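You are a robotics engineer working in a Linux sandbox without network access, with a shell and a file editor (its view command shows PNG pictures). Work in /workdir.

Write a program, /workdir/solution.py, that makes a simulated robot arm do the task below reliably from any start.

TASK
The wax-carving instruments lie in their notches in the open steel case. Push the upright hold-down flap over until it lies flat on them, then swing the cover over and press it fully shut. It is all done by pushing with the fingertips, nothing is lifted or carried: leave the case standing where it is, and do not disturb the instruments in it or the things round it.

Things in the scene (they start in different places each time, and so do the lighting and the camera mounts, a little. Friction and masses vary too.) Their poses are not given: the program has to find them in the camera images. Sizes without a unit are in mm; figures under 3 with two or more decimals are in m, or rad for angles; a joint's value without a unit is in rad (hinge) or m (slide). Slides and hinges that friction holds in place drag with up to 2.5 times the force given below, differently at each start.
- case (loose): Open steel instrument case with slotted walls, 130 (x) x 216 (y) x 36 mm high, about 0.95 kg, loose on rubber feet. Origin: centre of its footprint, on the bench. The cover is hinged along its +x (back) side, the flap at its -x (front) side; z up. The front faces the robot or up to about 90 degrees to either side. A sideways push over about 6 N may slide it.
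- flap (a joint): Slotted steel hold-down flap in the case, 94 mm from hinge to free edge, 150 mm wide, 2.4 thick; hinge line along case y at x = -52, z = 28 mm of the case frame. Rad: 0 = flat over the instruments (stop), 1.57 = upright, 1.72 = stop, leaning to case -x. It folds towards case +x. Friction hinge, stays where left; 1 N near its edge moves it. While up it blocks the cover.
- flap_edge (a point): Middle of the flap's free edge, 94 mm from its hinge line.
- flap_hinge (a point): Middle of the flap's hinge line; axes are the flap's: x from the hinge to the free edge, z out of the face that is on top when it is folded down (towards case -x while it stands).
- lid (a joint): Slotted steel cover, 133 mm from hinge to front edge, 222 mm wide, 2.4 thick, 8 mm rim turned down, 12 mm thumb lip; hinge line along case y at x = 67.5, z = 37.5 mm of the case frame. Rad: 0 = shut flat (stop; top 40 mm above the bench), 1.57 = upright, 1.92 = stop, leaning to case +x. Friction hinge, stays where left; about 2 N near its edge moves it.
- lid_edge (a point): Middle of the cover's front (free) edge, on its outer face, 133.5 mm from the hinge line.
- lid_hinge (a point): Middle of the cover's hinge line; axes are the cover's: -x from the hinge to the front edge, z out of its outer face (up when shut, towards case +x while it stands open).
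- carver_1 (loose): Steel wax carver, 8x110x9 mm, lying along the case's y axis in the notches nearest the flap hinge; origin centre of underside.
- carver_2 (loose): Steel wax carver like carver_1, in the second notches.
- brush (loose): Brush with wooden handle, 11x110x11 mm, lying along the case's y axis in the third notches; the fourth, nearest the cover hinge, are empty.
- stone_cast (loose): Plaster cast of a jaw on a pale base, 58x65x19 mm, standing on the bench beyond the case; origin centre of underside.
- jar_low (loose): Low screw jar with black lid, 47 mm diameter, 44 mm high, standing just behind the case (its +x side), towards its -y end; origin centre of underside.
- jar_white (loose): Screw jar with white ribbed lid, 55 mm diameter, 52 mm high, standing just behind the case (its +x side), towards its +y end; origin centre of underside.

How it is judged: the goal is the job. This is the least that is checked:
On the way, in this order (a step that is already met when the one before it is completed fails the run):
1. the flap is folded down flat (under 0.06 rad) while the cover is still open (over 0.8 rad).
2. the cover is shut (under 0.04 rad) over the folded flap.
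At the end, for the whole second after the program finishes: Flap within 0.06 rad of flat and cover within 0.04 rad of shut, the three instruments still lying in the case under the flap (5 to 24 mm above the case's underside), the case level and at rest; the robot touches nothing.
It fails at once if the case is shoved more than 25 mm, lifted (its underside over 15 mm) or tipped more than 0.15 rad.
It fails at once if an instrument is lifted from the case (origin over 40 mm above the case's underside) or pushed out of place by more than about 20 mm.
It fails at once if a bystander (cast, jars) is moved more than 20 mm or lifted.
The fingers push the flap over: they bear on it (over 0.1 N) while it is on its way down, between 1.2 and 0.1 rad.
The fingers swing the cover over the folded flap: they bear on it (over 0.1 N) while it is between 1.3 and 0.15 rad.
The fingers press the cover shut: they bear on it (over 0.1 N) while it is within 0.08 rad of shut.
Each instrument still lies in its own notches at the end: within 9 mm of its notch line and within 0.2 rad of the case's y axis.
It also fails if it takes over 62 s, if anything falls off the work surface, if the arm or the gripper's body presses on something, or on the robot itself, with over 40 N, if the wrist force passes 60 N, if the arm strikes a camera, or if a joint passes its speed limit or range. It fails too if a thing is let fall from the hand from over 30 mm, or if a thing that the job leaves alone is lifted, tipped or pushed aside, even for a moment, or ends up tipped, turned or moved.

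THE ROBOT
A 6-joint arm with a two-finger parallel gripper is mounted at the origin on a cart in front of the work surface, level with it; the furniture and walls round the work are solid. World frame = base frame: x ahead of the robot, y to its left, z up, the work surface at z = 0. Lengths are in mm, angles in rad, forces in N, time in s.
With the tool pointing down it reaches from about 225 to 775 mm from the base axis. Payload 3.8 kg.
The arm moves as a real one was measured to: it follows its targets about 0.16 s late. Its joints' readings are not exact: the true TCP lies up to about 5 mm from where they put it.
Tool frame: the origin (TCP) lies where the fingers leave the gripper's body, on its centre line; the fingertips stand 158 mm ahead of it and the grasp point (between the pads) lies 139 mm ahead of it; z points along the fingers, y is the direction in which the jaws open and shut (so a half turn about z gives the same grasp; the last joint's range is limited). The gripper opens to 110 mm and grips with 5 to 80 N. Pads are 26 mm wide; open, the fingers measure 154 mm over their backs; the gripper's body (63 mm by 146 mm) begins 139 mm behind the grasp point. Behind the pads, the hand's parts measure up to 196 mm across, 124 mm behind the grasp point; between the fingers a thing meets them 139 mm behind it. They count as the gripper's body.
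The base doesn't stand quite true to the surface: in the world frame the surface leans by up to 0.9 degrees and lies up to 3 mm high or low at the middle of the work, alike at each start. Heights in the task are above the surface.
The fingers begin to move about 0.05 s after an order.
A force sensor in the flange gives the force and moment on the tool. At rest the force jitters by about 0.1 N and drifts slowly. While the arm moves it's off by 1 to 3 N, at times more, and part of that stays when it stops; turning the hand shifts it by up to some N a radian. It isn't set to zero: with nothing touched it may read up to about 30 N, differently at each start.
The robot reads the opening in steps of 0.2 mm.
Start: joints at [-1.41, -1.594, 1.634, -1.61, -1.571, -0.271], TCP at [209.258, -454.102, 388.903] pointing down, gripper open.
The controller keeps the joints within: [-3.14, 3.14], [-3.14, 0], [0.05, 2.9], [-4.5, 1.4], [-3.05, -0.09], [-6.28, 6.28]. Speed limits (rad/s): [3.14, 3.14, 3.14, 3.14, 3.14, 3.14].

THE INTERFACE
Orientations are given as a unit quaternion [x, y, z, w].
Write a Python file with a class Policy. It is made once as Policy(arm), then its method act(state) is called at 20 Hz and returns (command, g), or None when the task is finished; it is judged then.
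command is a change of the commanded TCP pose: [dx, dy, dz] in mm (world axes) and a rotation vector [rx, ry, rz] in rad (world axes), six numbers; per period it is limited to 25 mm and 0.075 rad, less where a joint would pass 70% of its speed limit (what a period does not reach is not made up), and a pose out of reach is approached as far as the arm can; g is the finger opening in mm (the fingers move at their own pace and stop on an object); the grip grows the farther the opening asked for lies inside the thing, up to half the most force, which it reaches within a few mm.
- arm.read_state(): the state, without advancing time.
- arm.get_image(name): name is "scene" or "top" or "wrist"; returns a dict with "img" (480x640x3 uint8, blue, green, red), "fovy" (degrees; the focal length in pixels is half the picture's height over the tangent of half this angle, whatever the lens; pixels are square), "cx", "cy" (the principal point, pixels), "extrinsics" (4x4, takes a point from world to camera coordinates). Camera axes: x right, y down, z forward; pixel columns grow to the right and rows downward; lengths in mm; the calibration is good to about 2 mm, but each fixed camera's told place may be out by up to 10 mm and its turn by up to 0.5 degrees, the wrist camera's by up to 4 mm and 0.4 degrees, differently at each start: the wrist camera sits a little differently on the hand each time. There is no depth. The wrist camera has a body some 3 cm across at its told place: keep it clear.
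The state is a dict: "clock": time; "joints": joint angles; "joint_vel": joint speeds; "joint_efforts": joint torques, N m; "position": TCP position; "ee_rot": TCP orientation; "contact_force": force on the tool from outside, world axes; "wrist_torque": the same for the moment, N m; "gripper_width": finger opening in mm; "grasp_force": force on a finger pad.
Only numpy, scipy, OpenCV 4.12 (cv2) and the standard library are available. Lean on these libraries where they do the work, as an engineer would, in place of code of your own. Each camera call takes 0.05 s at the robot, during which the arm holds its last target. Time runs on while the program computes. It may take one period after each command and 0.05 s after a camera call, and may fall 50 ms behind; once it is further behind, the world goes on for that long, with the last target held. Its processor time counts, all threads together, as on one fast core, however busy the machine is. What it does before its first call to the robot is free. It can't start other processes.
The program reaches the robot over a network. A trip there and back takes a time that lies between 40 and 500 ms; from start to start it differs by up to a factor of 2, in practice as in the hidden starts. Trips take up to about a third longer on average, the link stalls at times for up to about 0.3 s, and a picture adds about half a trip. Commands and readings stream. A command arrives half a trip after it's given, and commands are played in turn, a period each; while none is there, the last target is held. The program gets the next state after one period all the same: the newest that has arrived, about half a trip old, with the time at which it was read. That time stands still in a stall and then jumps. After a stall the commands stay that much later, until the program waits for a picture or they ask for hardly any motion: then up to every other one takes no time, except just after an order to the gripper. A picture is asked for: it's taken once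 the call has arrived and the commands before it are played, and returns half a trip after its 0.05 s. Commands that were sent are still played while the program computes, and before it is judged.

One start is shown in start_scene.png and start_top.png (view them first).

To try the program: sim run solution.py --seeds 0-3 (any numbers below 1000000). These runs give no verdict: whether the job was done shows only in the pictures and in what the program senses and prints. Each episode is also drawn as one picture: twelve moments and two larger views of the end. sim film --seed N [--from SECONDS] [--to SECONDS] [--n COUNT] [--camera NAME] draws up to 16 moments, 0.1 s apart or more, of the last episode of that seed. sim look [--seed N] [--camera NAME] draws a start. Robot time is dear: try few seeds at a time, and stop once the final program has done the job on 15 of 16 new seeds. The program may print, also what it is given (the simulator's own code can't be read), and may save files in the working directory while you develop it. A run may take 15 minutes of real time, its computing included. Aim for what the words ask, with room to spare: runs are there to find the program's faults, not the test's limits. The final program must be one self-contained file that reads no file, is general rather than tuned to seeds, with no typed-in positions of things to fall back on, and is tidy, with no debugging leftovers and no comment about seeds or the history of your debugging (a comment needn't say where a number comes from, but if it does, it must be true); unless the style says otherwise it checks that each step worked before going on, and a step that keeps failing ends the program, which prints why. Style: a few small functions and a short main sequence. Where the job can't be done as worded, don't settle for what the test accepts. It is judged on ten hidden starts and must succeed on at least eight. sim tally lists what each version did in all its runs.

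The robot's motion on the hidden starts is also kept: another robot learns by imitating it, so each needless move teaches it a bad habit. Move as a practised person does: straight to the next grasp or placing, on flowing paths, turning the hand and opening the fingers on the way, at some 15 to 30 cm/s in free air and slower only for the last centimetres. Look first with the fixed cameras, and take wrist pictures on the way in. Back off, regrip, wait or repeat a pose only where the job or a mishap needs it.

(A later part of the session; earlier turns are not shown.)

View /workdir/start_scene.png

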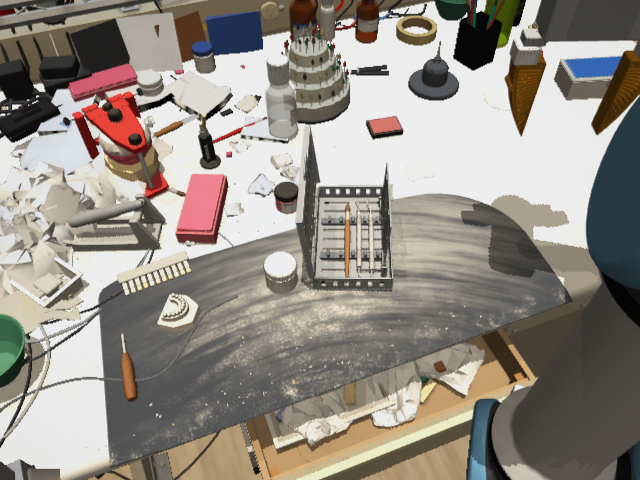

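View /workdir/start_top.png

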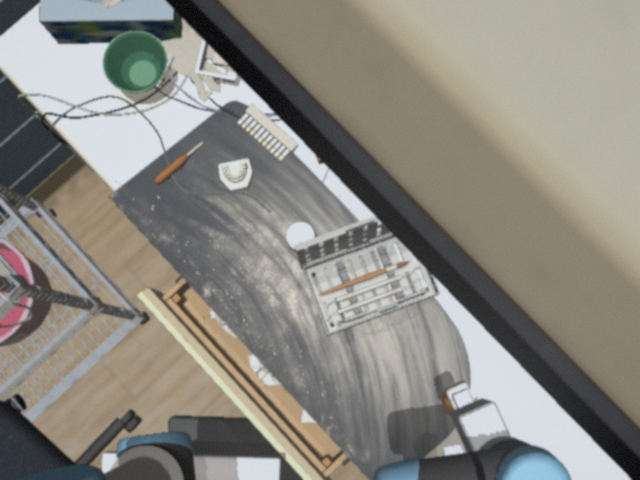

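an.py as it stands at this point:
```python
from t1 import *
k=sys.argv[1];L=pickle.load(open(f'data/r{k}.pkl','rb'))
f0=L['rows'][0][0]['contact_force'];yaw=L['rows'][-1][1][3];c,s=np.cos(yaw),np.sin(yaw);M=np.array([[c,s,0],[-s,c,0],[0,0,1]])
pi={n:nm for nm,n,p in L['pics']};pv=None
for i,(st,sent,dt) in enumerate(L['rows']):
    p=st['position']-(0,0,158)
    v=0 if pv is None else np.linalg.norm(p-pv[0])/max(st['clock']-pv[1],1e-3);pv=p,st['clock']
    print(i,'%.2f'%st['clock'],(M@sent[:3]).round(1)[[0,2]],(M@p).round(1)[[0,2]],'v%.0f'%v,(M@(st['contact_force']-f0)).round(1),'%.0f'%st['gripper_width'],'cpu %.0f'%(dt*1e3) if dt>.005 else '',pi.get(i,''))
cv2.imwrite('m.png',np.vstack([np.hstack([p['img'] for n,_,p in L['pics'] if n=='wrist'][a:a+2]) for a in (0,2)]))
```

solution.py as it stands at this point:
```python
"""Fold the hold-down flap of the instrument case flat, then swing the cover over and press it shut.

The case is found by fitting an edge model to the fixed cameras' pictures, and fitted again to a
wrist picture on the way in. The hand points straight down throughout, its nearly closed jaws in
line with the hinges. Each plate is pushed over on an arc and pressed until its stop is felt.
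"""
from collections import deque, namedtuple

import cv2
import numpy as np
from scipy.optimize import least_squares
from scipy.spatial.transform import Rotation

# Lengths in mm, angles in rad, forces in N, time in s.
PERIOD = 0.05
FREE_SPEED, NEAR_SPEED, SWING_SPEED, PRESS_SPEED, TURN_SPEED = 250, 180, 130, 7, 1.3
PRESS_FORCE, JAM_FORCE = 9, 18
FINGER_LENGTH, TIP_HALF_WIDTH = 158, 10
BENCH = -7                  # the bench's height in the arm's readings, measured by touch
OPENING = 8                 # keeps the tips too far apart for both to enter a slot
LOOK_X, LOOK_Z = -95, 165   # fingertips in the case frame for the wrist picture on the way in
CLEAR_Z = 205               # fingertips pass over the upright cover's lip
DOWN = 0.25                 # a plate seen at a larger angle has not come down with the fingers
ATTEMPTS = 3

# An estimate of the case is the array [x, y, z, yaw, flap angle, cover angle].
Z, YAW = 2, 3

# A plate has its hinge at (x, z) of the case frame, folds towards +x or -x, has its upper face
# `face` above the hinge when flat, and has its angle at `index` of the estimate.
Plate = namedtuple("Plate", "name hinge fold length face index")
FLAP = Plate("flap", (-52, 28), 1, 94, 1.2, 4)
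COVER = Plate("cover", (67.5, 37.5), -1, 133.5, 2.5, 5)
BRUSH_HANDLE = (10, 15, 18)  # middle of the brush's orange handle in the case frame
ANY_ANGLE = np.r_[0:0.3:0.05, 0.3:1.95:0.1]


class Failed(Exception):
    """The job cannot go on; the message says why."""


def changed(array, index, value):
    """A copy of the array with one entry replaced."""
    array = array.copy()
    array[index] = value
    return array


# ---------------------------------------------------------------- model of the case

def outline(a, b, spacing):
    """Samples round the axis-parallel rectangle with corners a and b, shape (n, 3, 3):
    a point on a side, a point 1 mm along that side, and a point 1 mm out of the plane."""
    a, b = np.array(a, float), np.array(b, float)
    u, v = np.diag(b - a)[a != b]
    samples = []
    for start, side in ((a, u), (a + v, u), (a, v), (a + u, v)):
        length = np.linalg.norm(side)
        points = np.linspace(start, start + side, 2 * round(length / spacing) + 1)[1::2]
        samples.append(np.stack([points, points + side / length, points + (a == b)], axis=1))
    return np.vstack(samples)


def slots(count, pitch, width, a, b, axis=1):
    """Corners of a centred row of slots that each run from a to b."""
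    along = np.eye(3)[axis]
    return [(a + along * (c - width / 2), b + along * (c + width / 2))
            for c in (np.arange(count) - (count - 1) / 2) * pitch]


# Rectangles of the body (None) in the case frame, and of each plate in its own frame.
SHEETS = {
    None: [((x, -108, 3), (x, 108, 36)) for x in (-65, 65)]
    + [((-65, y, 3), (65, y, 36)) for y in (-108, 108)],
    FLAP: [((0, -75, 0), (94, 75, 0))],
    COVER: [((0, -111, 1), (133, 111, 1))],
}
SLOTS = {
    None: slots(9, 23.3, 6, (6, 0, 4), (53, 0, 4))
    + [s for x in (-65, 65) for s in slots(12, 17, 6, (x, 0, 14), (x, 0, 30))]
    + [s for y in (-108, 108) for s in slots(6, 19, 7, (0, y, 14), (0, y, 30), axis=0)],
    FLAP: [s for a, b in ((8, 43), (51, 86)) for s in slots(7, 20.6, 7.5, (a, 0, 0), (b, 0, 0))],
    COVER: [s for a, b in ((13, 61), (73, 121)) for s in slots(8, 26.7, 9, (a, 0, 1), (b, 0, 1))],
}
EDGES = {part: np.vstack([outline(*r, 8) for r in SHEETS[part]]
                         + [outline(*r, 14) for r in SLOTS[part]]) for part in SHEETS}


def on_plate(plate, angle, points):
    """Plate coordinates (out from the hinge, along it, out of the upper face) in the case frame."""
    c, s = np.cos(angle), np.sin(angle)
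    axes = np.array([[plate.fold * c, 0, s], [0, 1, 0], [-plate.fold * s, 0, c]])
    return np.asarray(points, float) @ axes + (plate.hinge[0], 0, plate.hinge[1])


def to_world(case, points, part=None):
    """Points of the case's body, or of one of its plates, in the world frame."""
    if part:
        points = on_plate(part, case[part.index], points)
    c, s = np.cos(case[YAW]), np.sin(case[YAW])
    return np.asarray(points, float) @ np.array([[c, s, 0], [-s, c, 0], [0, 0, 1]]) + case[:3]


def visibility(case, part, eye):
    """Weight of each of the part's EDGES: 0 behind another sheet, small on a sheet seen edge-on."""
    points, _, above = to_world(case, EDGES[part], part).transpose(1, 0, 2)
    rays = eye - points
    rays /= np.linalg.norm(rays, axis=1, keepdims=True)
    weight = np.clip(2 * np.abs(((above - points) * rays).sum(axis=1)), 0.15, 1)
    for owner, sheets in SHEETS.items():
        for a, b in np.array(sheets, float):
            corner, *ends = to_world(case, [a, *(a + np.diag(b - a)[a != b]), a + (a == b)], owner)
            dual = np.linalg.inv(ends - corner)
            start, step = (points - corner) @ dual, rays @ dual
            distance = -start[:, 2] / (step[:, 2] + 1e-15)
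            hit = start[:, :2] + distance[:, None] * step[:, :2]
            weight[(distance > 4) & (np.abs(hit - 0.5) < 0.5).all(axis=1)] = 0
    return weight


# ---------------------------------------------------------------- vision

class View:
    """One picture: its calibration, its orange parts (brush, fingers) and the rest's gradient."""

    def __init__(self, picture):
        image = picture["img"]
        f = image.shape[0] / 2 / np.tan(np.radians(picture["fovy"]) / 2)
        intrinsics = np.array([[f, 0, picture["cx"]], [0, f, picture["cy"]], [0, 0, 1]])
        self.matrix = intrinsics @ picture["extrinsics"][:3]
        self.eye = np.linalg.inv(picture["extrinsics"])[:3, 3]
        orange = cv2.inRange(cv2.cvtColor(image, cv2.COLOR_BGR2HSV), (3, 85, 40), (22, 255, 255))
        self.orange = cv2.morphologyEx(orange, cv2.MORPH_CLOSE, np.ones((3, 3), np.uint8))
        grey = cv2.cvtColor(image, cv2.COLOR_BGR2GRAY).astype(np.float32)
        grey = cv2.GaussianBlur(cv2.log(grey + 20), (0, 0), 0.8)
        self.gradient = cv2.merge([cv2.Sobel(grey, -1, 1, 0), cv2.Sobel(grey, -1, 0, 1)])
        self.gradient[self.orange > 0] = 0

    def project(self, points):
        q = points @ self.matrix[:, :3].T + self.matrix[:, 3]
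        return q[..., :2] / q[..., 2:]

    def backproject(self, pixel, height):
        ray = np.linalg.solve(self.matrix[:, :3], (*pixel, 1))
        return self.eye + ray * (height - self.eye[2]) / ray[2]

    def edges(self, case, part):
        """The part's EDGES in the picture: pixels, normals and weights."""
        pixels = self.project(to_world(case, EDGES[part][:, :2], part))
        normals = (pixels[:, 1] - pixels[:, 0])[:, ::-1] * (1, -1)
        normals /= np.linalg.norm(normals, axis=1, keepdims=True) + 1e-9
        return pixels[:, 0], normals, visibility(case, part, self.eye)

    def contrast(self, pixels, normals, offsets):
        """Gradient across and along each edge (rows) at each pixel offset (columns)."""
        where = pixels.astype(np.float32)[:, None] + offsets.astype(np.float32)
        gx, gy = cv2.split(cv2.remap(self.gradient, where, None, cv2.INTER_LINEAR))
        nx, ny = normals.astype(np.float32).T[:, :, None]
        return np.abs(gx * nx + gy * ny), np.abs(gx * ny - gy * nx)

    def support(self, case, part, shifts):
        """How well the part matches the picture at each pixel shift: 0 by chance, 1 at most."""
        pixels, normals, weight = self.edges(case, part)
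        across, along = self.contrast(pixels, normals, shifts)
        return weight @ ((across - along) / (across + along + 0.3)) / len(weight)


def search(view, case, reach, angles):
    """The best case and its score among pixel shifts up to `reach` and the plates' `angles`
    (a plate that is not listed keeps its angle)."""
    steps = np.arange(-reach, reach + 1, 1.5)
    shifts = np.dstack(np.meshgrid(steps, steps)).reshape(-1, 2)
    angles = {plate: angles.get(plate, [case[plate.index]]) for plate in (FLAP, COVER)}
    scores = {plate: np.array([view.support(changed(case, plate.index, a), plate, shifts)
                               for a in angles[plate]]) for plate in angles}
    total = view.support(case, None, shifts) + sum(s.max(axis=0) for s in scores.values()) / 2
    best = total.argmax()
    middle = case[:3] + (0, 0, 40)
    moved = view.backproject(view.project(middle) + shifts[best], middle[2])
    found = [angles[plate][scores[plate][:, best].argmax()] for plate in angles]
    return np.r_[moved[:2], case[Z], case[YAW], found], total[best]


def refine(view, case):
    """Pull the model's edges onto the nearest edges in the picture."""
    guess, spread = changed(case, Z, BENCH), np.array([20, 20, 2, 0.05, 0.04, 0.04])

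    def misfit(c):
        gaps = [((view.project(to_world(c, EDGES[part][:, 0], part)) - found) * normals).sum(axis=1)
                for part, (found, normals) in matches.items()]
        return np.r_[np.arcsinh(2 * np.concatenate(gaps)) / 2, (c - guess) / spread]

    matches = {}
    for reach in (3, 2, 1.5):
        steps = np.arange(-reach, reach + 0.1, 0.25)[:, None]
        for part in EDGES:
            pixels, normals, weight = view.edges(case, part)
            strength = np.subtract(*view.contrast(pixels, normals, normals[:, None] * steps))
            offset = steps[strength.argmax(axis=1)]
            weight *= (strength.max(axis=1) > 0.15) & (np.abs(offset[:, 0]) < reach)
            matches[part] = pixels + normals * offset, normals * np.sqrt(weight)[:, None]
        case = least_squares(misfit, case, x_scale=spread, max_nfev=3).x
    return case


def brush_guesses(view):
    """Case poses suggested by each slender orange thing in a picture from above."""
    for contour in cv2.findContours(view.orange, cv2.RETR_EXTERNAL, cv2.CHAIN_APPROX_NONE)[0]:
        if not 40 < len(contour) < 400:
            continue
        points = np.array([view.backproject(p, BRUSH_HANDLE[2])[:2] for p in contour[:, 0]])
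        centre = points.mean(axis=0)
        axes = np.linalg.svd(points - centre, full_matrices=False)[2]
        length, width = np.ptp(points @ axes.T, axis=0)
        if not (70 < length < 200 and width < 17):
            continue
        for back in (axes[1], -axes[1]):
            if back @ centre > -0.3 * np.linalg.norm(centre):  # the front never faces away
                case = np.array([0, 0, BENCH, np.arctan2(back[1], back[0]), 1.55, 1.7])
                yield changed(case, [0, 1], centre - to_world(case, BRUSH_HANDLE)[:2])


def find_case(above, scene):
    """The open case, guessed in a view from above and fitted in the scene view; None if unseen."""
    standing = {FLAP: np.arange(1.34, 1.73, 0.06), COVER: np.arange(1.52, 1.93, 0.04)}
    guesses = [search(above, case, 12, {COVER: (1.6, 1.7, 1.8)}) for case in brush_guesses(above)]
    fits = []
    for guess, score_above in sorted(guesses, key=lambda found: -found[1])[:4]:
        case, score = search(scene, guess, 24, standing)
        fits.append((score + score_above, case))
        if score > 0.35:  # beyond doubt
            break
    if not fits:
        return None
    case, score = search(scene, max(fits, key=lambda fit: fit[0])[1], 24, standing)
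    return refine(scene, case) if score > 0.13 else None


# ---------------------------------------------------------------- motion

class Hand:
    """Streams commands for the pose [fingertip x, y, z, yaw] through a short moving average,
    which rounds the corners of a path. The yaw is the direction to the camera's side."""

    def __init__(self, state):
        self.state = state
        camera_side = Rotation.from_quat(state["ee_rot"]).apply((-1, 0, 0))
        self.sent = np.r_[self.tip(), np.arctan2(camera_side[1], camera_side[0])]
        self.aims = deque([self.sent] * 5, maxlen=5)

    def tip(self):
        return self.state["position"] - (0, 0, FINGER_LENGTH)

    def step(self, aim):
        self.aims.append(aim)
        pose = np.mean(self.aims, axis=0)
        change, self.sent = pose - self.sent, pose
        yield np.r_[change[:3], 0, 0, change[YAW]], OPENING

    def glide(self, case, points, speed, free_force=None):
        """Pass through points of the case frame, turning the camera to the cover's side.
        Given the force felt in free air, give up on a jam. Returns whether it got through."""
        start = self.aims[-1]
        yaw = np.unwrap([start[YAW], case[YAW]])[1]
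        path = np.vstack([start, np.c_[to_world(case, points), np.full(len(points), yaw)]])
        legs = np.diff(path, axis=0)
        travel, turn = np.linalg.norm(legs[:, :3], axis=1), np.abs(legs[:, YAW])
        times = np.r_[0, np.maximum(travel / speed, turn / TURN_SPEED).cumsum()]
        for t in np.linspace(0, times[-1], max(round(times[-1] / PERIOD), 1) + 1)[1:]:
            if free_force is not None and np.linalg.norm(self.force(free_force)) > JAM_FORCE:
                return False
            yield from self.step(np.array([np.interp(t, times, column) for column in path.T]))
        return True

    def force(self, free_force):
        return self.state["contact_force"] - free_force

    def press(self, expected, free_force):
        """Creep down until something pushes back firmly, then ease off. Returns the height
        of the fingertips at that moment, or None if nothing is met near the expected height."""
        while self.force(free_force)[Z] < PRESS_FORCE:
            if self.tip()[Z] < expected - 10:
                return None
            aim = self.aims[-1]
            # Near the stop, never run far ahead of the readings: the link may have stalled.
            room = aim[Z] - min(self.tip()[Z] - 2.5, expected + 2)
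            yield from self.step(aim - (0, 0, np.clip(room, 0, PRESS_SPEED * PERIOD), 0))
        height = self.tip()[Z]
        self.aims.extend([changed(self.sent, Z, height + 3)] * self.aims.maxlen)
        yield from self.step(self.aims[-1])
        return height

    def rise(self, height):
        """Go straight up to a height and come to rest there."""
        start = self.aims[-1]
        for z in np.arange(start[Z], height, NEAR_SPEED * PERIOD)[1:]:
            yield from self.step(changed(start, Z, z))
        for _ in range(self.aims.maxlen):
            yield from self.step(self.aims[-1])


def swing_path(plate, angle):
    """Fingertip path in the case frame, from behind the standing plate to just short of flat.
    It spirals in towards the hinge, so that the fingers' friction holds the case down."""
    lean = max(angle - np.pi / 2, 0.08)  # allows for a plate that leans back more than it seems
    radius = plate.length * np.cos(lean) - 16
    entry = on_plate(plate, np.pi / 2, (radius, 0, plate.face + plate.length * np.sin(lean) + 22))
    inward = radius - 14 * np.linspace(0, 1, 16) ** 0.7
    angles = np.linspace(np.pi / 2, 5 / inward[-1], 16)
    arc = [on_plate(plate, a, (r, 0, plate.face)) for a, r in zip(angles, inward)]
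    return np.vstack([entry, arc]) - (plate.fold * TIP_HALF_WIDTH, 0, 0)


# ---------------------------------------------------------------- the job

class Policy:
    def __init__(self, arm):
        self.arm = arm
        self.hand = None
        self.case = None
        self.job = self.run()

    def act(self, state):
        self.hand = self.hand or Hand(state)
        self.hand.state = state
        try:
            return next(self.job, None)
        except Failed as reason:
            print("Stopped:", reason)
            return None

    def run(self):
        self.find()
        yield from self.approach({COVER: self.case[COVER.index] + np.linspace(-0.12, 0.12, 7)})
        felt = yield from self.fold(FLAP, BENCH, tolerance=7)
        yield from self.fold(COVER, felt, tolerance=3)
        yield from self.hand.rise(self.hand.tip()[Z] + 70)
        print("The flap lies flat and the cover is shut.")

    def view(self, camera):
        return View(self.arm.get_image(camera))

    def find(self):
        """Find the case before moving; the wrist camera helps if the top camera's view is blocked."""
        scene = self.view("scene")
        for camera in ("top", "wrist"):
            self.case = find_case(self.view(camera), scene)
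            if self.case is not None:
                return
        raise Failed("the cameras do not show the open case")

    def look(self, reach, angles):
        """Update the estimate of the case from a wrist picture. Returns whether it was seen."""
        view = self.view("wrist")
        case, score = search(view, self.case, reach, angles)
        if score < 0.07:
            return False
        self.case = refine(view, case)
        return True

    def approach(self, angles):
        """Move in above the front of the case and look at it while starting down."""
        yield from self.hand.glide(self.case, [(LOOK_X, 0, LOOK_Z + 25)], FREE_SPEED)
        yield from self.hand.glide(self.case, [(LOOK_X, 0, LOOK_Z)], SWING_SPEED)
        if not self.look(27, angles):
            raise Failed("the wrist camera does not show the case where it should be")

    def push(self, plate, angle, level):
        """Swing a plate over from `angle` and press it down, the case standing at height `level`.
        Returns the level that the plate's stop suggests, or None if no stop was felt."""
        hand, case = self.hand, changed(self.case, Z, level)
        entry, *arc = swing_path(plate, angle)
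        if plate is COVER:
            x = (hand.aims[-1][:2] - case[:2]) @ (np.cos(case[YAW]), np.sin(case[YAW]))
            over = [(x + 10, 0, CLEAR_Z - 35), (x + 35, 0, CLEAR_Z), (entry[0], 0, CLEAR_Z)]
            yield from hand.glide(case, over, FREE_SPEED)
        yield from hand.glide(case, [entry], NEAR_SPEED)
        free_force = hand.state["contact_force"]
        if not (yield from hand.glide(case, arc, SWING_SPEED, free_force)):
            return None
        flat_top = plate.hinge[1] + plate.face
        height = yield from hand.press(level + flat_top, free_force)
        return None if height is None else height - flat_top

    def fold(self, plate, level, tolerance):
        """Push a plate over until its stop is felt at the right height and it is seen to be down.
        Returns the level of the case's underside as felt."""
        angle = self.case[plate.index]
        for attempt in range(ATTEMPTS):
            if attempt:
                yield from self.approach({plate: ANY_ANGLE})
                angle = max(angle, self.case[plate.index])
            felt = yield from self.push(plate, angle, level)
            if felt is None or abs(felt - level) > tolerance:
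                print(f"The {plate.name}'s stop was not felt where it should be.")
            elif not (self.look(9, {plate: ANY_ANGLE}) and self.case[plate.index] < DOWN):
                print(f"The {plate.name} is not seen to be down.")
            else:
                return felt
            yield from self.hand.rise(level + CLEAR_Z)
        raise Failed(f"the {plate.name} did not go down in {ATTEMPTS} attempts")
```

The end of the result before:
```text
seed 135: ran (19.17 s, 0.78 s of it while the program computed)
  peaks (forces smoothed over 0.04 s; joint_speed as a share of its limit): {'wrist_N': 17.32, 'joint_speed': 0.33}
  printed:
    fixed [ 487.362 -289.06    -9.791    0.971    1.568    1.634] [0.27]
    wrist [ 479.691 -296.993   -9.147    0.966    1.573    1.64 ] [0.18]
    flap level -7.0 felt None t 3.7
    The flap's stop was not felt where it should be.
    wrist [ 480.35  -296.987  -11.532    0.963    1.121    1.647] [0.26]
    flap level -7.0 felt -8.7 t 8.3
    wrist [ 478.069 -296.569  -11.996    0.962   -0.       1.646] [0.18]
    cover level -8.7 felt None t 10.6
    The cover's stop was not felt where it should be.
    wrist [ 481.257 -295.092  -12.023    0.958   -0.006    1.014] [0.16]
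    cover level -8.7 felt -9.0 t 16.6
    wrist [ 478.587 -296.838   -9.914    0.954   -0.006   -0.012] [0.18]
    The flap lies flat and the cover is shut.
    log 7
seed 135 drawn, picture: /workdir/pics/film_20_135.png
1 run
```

```bash
cd /workdir; cat > t7.py <<'E'
import pickle,sys
from solution import *
np.set_printoptions(precision=1,suppress=True,linewidth=200,legacy='1.25')
W,H=1500,230;plots=[];pics=[]
for k in map(int,sys.argv[1:]):
    L=pickle.load(open(f'data/r{k}.pkl','rb'));c=L['cases'][1];cs,sn=np.cos(c[3]),np.sin(c[3]);M=np.array([[cs,sn,0],[-sn,cs,0],[0,0,1]])
    T=np.array([r[0]['clock'] for r in L['rows']]);P=np.array([M@(r[0]['position']-(0,0,158)-changed(c[:3],2,-7)) for r in L['rows']]);F=np.array([M@r[0]['contact_force'] for r in L['rows']])
    F-=F[(P[:,2]<165)&(P[:,2]>110)&(P[:,0]<-70)][:6].mean(0)
    im=np.full((H,W,3),255,'u1');xy=lambda y,s,o:np.c_[T*80,o-y*s].astype(np.int32)
    for g in (-5,0,5,10): cv2.line(im,(0,170-8*g),(1000,170-8*g),(220,220,220))
    v=np.r_[0,np.linalg.norm(np.diff(P,axis=0),axis=1)/np.maximum(np.diff(T),1e-3)];v[1:][np.diff(T)==0]=np.nan;v=np.interp(T,T[~np.isnan(v)],v[~np.isnan(v)])
    for y,s,col in ((F[:,0],8,(0,0,255)),(F[:,2],8,(255,0,0)),(v,.5,(0,150,0))): cv2.polylines(im,[xy(y,s,170)],False,col)
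    im[:,1050:]=245;q=lambda p:np.c_[1250+np.array(p)[:,0],H-5-np.array(p)[:,2]].astype(np.int32)
    cv2.polylines(im,[q(P)],False,(0,0,0));cv2.polylines(im,[q(on_plate(FLAP,c[4],[(0,0,0),(94,0,0),(94,0,7)])),q(on_plate(COVER,c[5],[(0,0,2),(133,0,2),(133,0,-6),(145,0,-6)]))],False,(0,0,255))
    cv2.putText(im,str(k),(5,20),0,.6,0);plots.append(im)
    s0=[p for n,_,p in L['pics'] if n=='scene'][0];s1=L['end']['scene'];a=L['cases'][0]
    b,sc=search(View(s1),changed(a,[4,5],0),15,{});b=refine(View(s1),b);m=lambda c:View(s0).project(to_world(c,[[0,0,30.]]))[0]
    print(k,'shift px',m(b)-m(a),'dyaw %.3f lid %.3f'%(b[3]-a[3],b[5]))
    pics.append(cv2.resize(cv2.addWeighted(s0['img'],.5,s1['img'],.5,0)[130:380,130:470],None,fx=1.5,fy=1.5))
cv2.imwrite('m.png',np.vstack(plots));cv2.imwrite('m0.png',np.vstack([np.hstack(pics[:3]),np.hstack(pics[3:6])]))
E
python3 t7.py 1 2 3 5 6 7
```

View /workdir/m.png

View /workdir/m0.png

```text
1 shift px [ 0.7 -0.5] dyaw -0.004 lid -0.007
2 shift px [ 0.1 -0. ] dyaw -0.001 lid -0.000
3 shift px [ 0.4 -2.1] dyaw -0.005 lid -0.008
5 shift px [-0.1 -0.4] dyaw -0.003 lid -0.002
6 shift px [ 1.7 -0.6] dyaw -0.013 lid 0.006
7 shift px [-0.3 -1.3] dyaw 0.006 lid -0.022
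```

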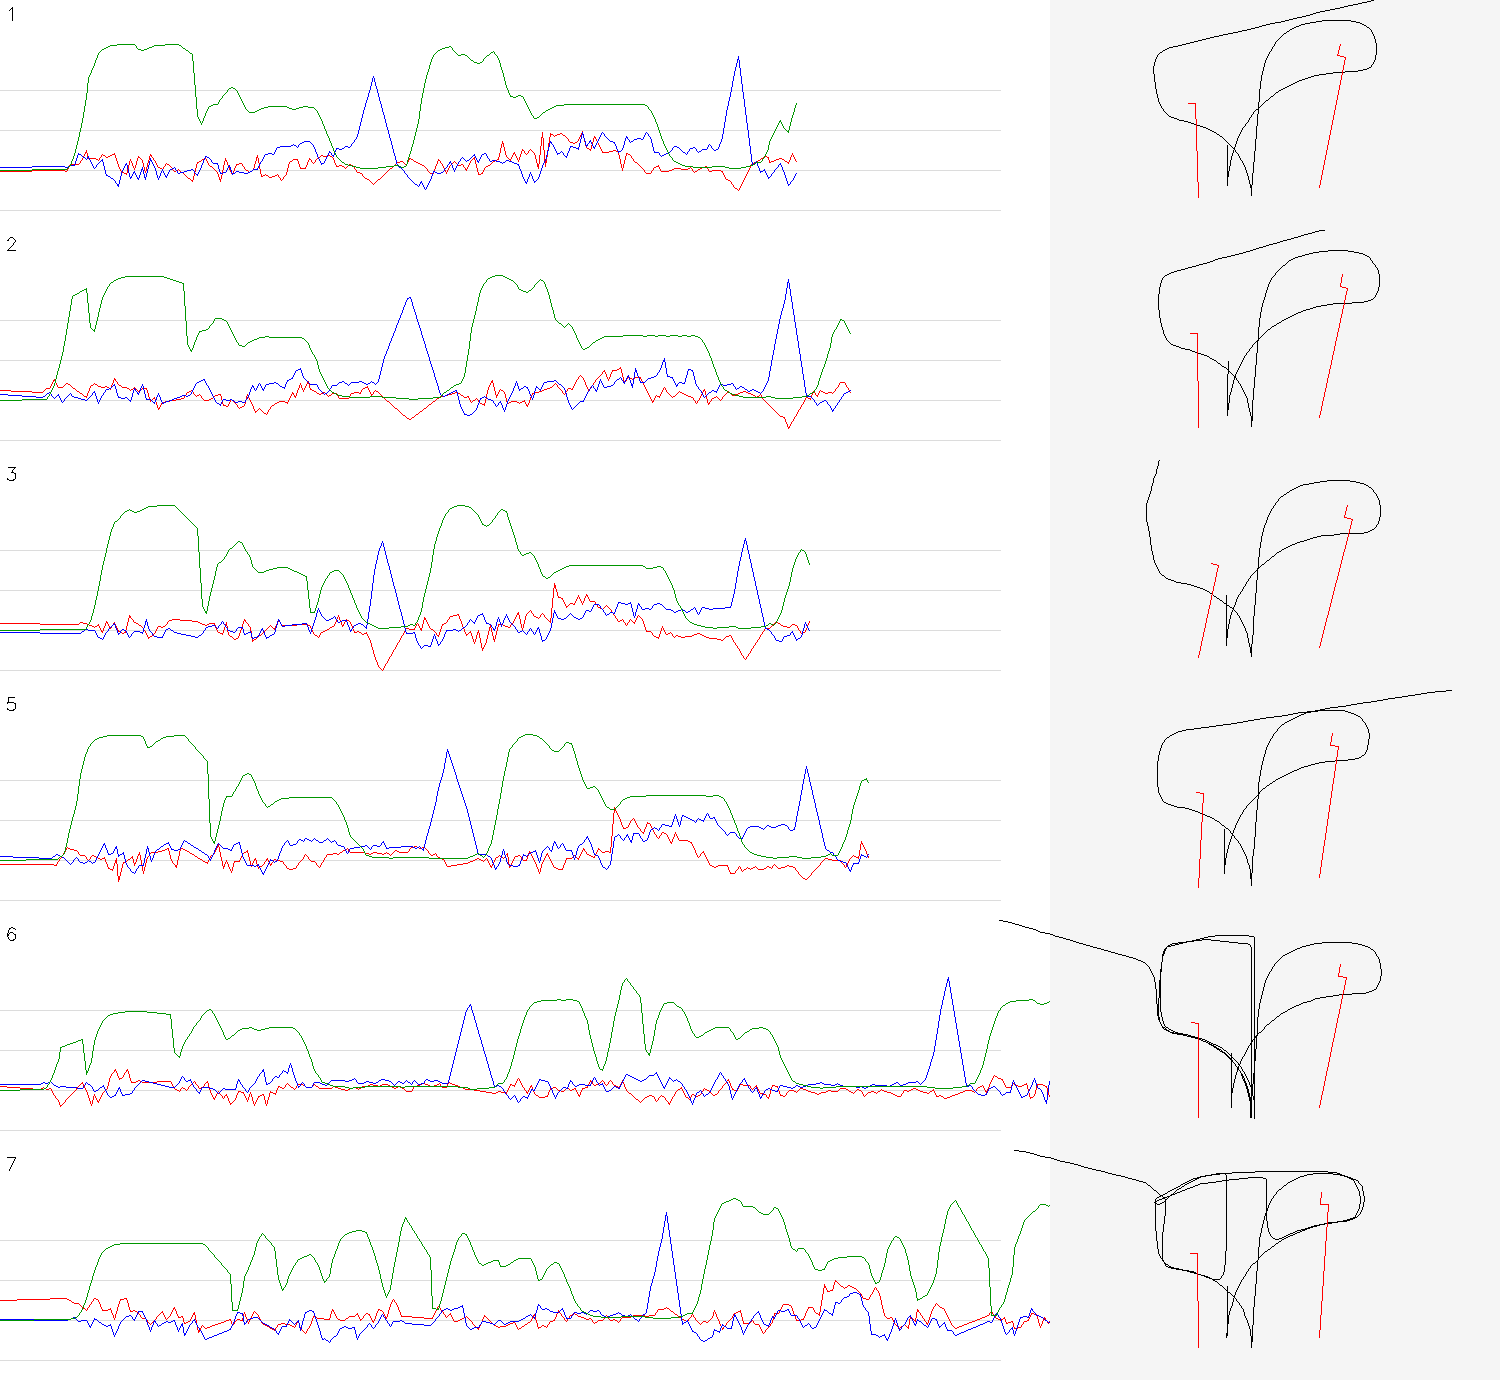

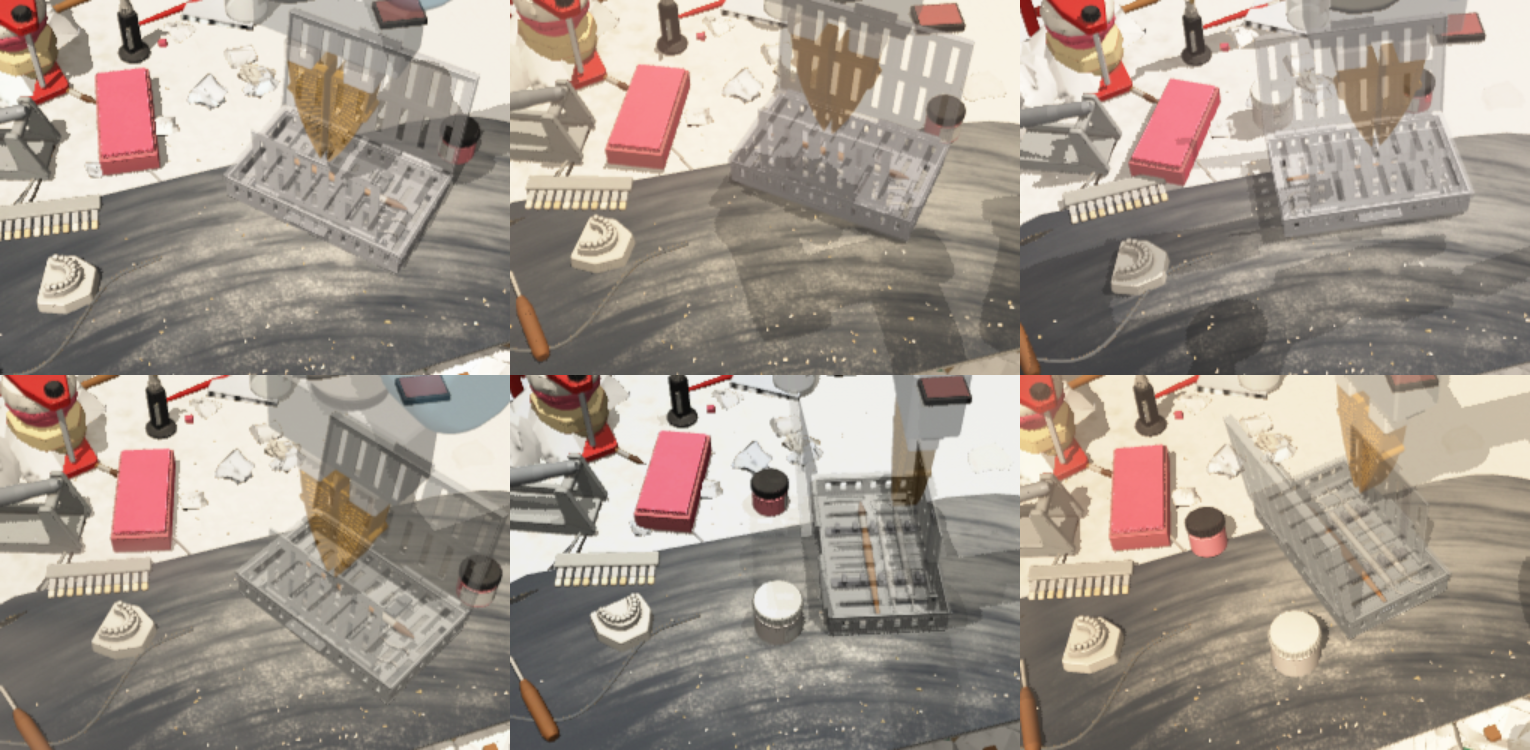

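```bash
cd /workdir; python3 - <<'E'
s=open('solution.py').read()
def rep(a,b):
    global s
    assert a in s,a
    s=s.replace(a,b)
rep("PRESS_FORCE, JAM_FORCE = 9, 18","PRESS_FORCE, JAM_FORCE = 10, 18")
rep('''        while self.force(free_force)[Z] < PRESS_FORCE:
''','''        while self.force(free_force)[Z] < (PRESS_FORCE if self.tip()[Z] < expected + 7 else JAM_FORCE):
''')
rep("tolerance=3","tolerance=2.5")
rep('''    def force(self, free_force):
        return self.state["contact_force"] - free_force

''','')
rep('''    def step(self, aim):''','''    def force(self, free_force):
        return self.state["contact_force"] - free_force

    def step(self, aim):''')
open('solution.py','w').write(s)
E
sed -n '1,45p;235,420p' solution.py; sim run solution.py --seeds 2000-2003
```

```text
"""Fold the hold-down flap of the instrument case flat, then swing the cover over and press it shut.

The case is found by fitting an edge model to the fixed cameras' pictures, and fitted again to a
wrist picture on the way in. The hand points straight down throughout, its nearly closed jaws in
line with the hinges. Each plate is pushed over on an arc and pressed until its stop is felt.
"""
from collections import deque, namedtuple

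import cv2
import numpy as np
from scipy.optimize import least_squares
from scipy.spatial.transform import Rotation

# Lengths in mm, angles in rad, forces in N, time in s.
PERIOD = 0.05
FREE_SPEED, NEAR_SPEED, SWING_SPEED, PRESS_SPEED, TURN_SPEED = 250, 180, 130, 7, 1.3
PRESS_FORCE, JAM_FORCE = 10, 18
FINGER_LENGTH, TIP_HALF_WIDTH = 158, 10
BENCH = -7                  # the bench's height in the arm's readings, measured by touch
OPENING = 8                 # keeps the tips too far apart for both to enter a slot
LOOK_X, LOOK_Z = -95, 165   # fingertips in the case frame for the wrist picture on the way in
CLEAR_Z = 205               # fingertips pass over the upright cover's lip
DOWN = 0.25                 # a plate seen at a larger angle has not come down with the fingers
ATTEMPTS = 3

# An estimate of the case is the array [x, y, z, yaw, flap angle, cover angle].
Z, YAW = 2, 3

# A plate has its hinge at (x, z) of the case frame, folds towards +x or -x, has its upper face
# `face` above the hinge when flat, and has its angle at `index` of the estimate.
Plate = namedtuple("Plate", "name hinge fold length face index")
FLAP = Plate("flap", (-52, 28), 1, 94, 1.2, 4)
COVER = Plate("cover", (67.5, 37.5), -1, 133.5, 2.5, 5)
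BRUSH_HANDLE = (10, 15, 18)  # middle of the brush's orange handle in the case frame
ANY_ANGLE = np.r_[0:0.3:0.05, 0.3:1.95:0.1]


class Failed(Exception):
    """The job cannot go on; the message says why."""


def changed(array, index, value):
    """A copy of the array with one entry replaced."""
    array = array.copy()
    array[index] = value
    case, score = search(scene, max(fits, key=lambda fit: fit[0])[1], 24, standing)
    return refine(scene, case) if score > 0.13 else None


# ---------------------------------------------------------------- motion

class Hand:
    """Streams commands for the pose [fingertip x, y, z, yaw] through a short moving average,
    which rounds the corners of a path. The yaw is the direction to the camera's side."""

    def __init__(self, state):
        self.state = state
        camera_side = Rotation.from_quat(state["ee_rot"]).apply((-1, 0, 0))
        self.sent = np.r_[self.tip(), np.arctan2(camera_side[1], camera_side[0])]
        self.aims = deque([self.sent] * 5, maxlen=5)

    def tip(self):
        return self.state["position"] - (0, 0, FINGER_LENGTH)

    def force(self, free_force):
        return self.state["contact_force"] - free_force

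    def step(self, aim):
        self.aims.append(aim)
        pose = np.mean(self.aims, axis=0)
        change, self.sent = pose - self.sent, pose
        yield np.r_[change[:3], 0, 0, change[YAW]], OPENING

    def glide(self, case, points, speed, free_force=None):
        """Pass through points of the case frame, turning the camera to the cover's side.
        Given the force felt in free air, give up on a jam. Returns whether it got through."""
        start = self.aims[-1]
        yaw = np.unwrap([start[YAW], case[YAW]])[1]
        path = np.vstack([start, np.c_[to_world(case, points), np.full(len(points), yaw)]])
        legs = np.diff(path, axis=0)
        travel, turn = np.linalg.norm(legs[:, :3], axis=1), np.abs(legs[:, YAW])
        times = np.r_[0, np.maximum(travel / speed, turn / TURN_SPEED).cumsum()]
        for t in np.linspace(0, times[-1], max(round(times[-1] / PERIOD), 1) + 1)[1:]:
            if free_force is not None and np.linalg.norm(self.force(free_force)) > JAM_FORCE:
                return False
            yield from self.step(np.array([np.interp(t, times, column) for column in path.T]))
        return True

    def press(self, expected, free_force):
        """Creep down until something pushes back firmly, then ease off. Returns the height
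        of the fingertips at that moment, or None if nothing is met near the expected height."""
        while self.force(free_force)[Z] < (PRESS_FORCE if self.tip()[Z] < expected + 7 else JAM_FORCE):
            if self.tip()[Z] < expected - 10:
                return None
            aim = self.aims[-1]
            # Near the stop, never run far ahead of the readings: the link may have stalled.
            room = aim[Z] - min(self.tip()[Z] - 2.5, expected + 2)
            yield from self.step(aim - (0, 0, np.clip(room, 0, PRESS_SPEED * PERIOD), 0))
        height = self.tip()[Z]
        self.aims.extend([changed(self.sent, Z, height + 3)] * self.aims.maxlen)
        yield from self.step(self.aims[-1])
        return height

    def rise(self, height):
        """Go straight up to a height and come to rest there."""
        start = self.aims[-1]
        for z in np.arange(start[Z], height, NEAR_SPEED * PERIOD)[1:]:
            yield from self.step(changed(start, Z, z))
        for _ in range(self.aims.maxlen):
            yield from self.step(self.aims[-1])


def swing_path(plate, angle):
    """Fingertip path in the case frame, from behind the standing plate to just short of flat.
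    It spirals in towards the hinge, so that the fingers' friction holds the case down."""
    lean = max(angle - np.pi / 2, 0.08)  # allows for a plate that leans back more than it seems
    radius = plate.length * np.cos(lean) - 16
    entry = on_plate(plate, np.pi / 2, (radius, 0, plate.face + plate.length * np.sin(lean) + 22))
    inward = radius - 14 * np.linspace(0, 1, 16) ** 0.7
    angles = np.linspace(np.pi / 2, 5 / inward[-1], 16)
    arc = [on_plate(plate, a, (r, 0, plate.face)) for a, r in zip(angles, inward)]
    return np.vstack([entry, arc]) - (plate.fold * TIP_HALF_WIDTH, 0, 0)


# ---------------------------------------------------------------- the job

class Policy:
    def __init__(self, arm):
        self.arm = arm
        self.hand = None
        self.case = None
        self.job = self.run()

    def act(self, state):
        self.hand = self.hand or Hand(state)
        self.hand.state = state
        try:
            return next(self.job, None)
        except Failed as reason:
            print("Stopped:", reason)
            return None

    def run(self):
        self.find()
        yield from self.approach({COVER: self.case[COVER.index] + np.linspace(-0.12, 0.12, 7)})
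        felt = yield from self.fold(FLAP, BENCH, tolerance=7)
        yield from self.fold(COVER, felt, tolerance=2.5)
        yield from self.hand.rise(self.hand.tip()[Z] + 70)
        print("The flap lies flat and the cover is shut.")

    def view(self, camera):
        return View(self.arm.get_image(camera))

    def find(self):
        """Find the case before moving; the wrist camera helps if the top camera's view is blocked."""
        scene = self.view("scene")
        for camera in ("top", "wrist"):
            self.case = find_case(self.view(camera), scene)
            if self.case is not None:
                return
        raise Failed("the cameras do not show the open case")

    def look(self, reach, angles):
        """Update the estimate of the case from a wrist picture. Returns whether it was seen."""
        view = self.view("wrist")
        case, score = search(view, self.case, reach, angles)
        if score < 0.07:
            return False
        self.case = refine(view, case)
        return True

    def approach(self, angles):
        """Move in above the front of the case and look at it while starting down."""
        yield from self.hand.glide(self.case, [(LOOK_X, 0, LOOK_Z + 25)], FREE_SPEED)
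        yield from self.hand.glide(self.case, [(LOOK_X, 0, LOOK_Z)], SWING_SPEED)
        if not self.look(27, angles):
            raise Failed("the wrist camera does not show the case where it should be")

    def push(self, plate, angle, level):
        """Swing a plate over from `angle` and press it down, the case standing at height `level`.
        Returns the level that the plate's stop suggests, or None if no stop was felt."""
        hand, case = self.hand, changed(self.case, Z, level)
        entry, *arc = swing_path(plate, angle)
        if plate is COVER:
            x = (hand.aims[-1][:2] - case[:2]) @ (np.cos(case[YAW]), np.sin(case[YAW]))
            over = [(x + 10, 0, CLEAR_Z - 35), (x + 35, 0, CLEAR_Z), (entry[0], 0, CLEAR_Z)]
            yield from hand.glide(case, over, FREE_SPEED)
        yield from hand.glide(case, [entry], NEAR_SPEED)
        free_force = hand.state["contact_force"]
        if not (yield from hand.glide(case, arc, SWING_SPEED, free_force)):
            return None
        flat_top = plate.hinge[1] + plate.face
        height = yield from hand.press(level + flat_top, free_force)
        return None if height is None else height - flat_top

    def fold(self, plate, level, tolerance):
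        """Push a plate over until its stop is felt at the right height and it is seen to be down.
        Returns the level of the case's underside as felt."""
        angle = self.case[plate.index]
        for attempt in range(ATTEMPTS):
            if attempt:
                yield from self.approach({plate: ANY_ANGLE})
                angle = max(angle, self.case[plate.index])
            felt = yield from self.push(plate, angle, level)
            if felt is None or abs(felt - level) > tolerance:
                print(f"The {plate.name}'s stop was not felt where it should be.")
            elif not (self.look(9, {plate: ANY_ANGLE}) and self.case[plate.index] < DOWN):
                print(f"The {plate.name} is not seen to be down.")
            else:
                return felt
            yield from self.hand.rise(level + CLEAR_Z)
        raise Failed(f"the {plate.name} did not go down in {ATTEMPTS} attempts")
seed 2000: ran (11.48 s, 0.25 s of it while the program computed)
  peaks (forces smoothed over 0.04 s; joint_speed as a share of its limit): {'wrist_N': 24.22, 'joint_speed': 0.25}
  printed:
    The flap lies flat and the cover is shut.
seed 2001: ran (12.61 s, 0.51 s of it while the program computed)
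  peaks (forces smoothed over 0.04 s; joint_speed as a share of its limit): {'wrist_N': 17.53, 'joint_speed': 0.33}
  printed:
    The flap lies flat and the cover is shut.
seed 2002: ran (12.12 s, 0.53 s of it while the program computed)
  peaks (forces smoothed over 0.04 s; joint_speed as a share of its limit): {'wrist_N': 19.56, 'joint_speed': 0.23}
  printed:
    The flap lies flat and the cover is shut.
seed 2003: ran (11.74 s, 0.29 s of it while the program computed)
  peaks (forces smoothed over 0.04 s; joint_speed as a share of its limit): {'wrist_N': 17.75, 'joint_speed': 0.31}
  printed:
    The flap lies flat and the cover is shut.
seed 2000 drawn, picture: /workdir/pics/film_24_2000.png
seed 2001 drawn, picture: /workdir/pics/film_24_2001.png
seed 2002 drawn, picture: /workdir/pics/film_24_2002.png
seed 2003 drawn, picture: /workdir/pics/film_24_2003.png
4 run
```

View /workdir/pics/film_24_2001.png

```bash
cd /workdir; sim film --seed 2000 --from 2.8 --to 9.5 --n 16 --camera wrist
```

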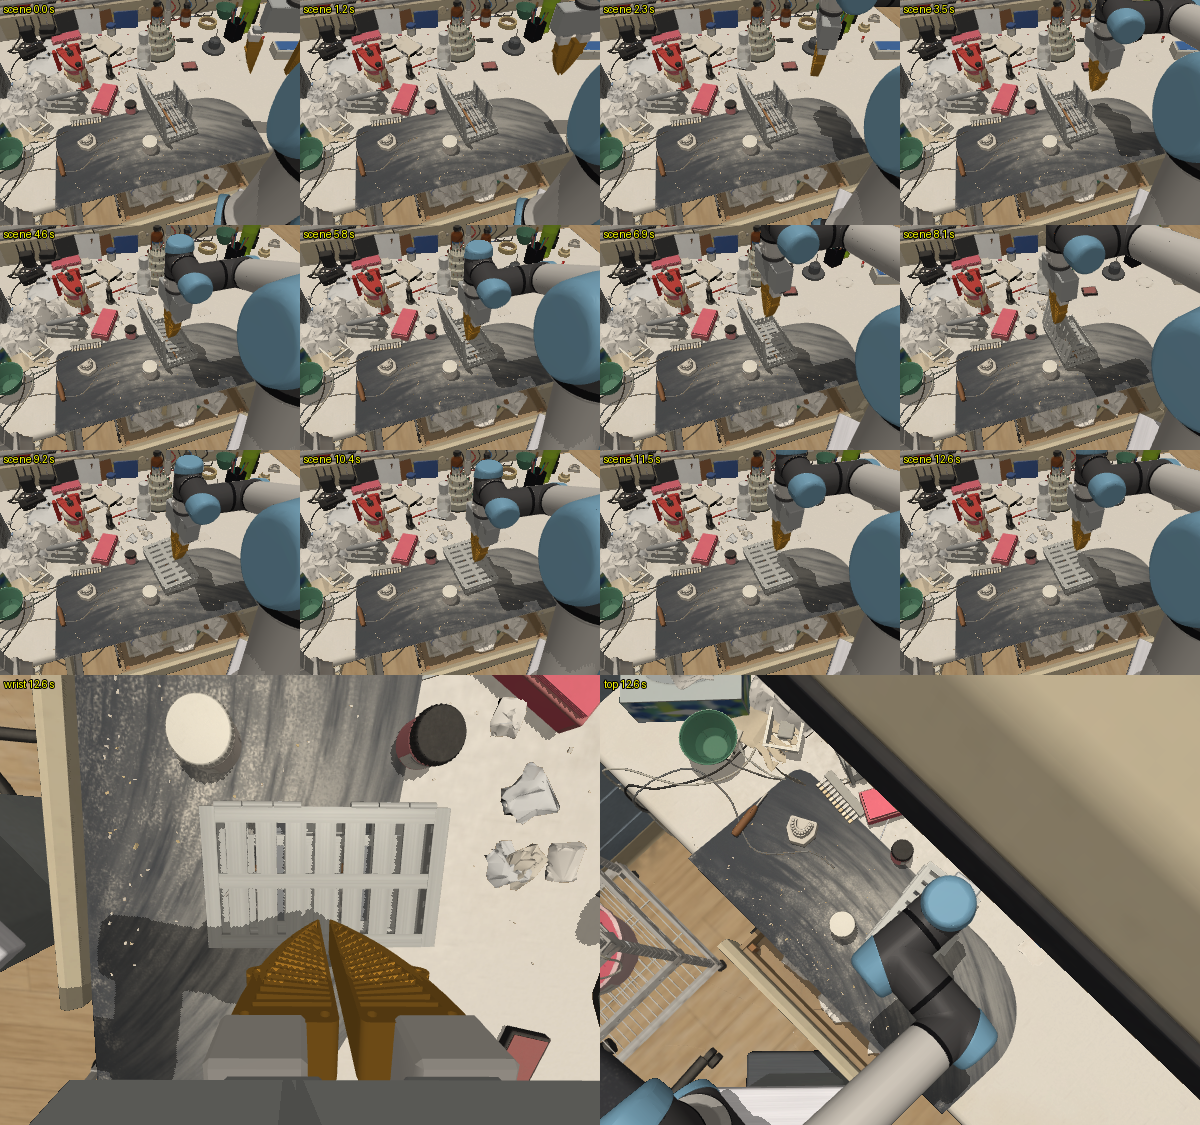

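```text
picture: /workdir/pics/part_0_2000.png
```

View /workdir/pics/part_0_2000.png

```bash
cd /workdir; sim run solution.py --seeds 2004-2009 | grep -v -e printed -e drawn
```

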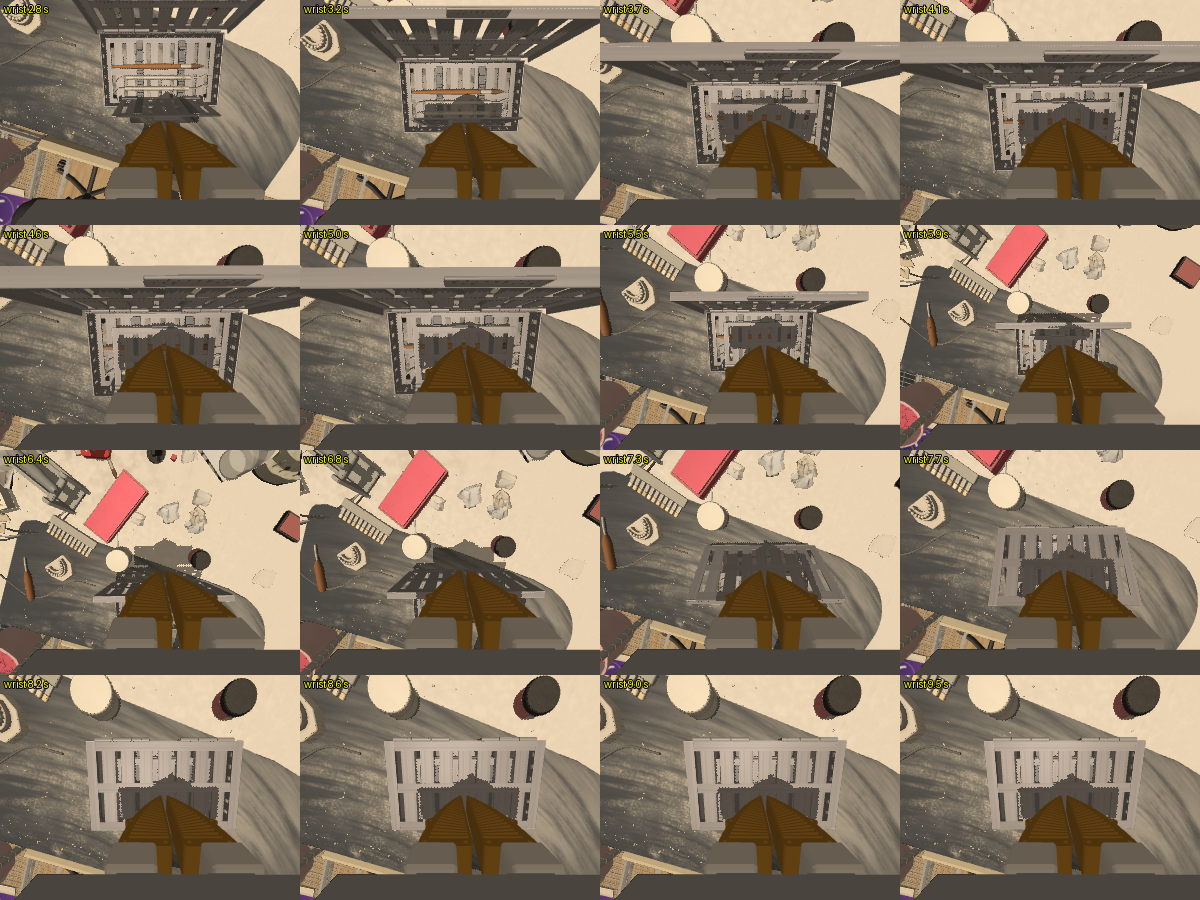

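```text
seed 2004: ran (11.57 s, 0.28 s of it while the program computed)
  peaks (forces smoothed over 0.04 s; joint_speed as a share of its limit): {'wrist_N': 18.78, 'joint_speed': 0.23}
    The flap lies flat and the cover is shut.
seed 2005: ran (12.59 s, 0.51 s of it while the program computed)
  peaks (forces smoothed over 0.04 s; joint_speed as a share of its limit): {'wrist_N': 19.6, 'joint_speed': 0.3}
    The flap lies flat and the cover is shut.
seed 2006: ran (12.09 s, 0.35 s of it while the program computed)
  peaks (forces smoothed over 0.04 s; joint_speed as a share of its limit): {'wrist_N': 21.41, 'joint_speed': 0.25}
    The flap lies flat and the cover is shut.
seed 2007: ran (11.17 s, 0.26 s of it while the program computed)
  peaks (forces smoothed over 0.04 s; joint_speed as a share of its limit): {'wrist_N': 19.03, 'joint_speed': 0.23}
    The flap lies flat and the cover is shut.
seed 2008: ran (11.95 s, 0.26 s of it while the program computed)
  peaks (forces smoothed over 0.04 s; joint_speed as a share of its limit): {'wrist_N': 18.86, 'joint_speed': 0.3}
    The flap lies flat and the cover is shut.
seed 2009: ran (11.76 s, 0.42 s of it while the program computed)
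  peaks (forces smoothed over 0.04 s; joint_speed as a share of its limit): {'wrist_N': 19.93, 'joint_speed': 0.24}
    The flap lies flat and the cover is shut.
6 run
```

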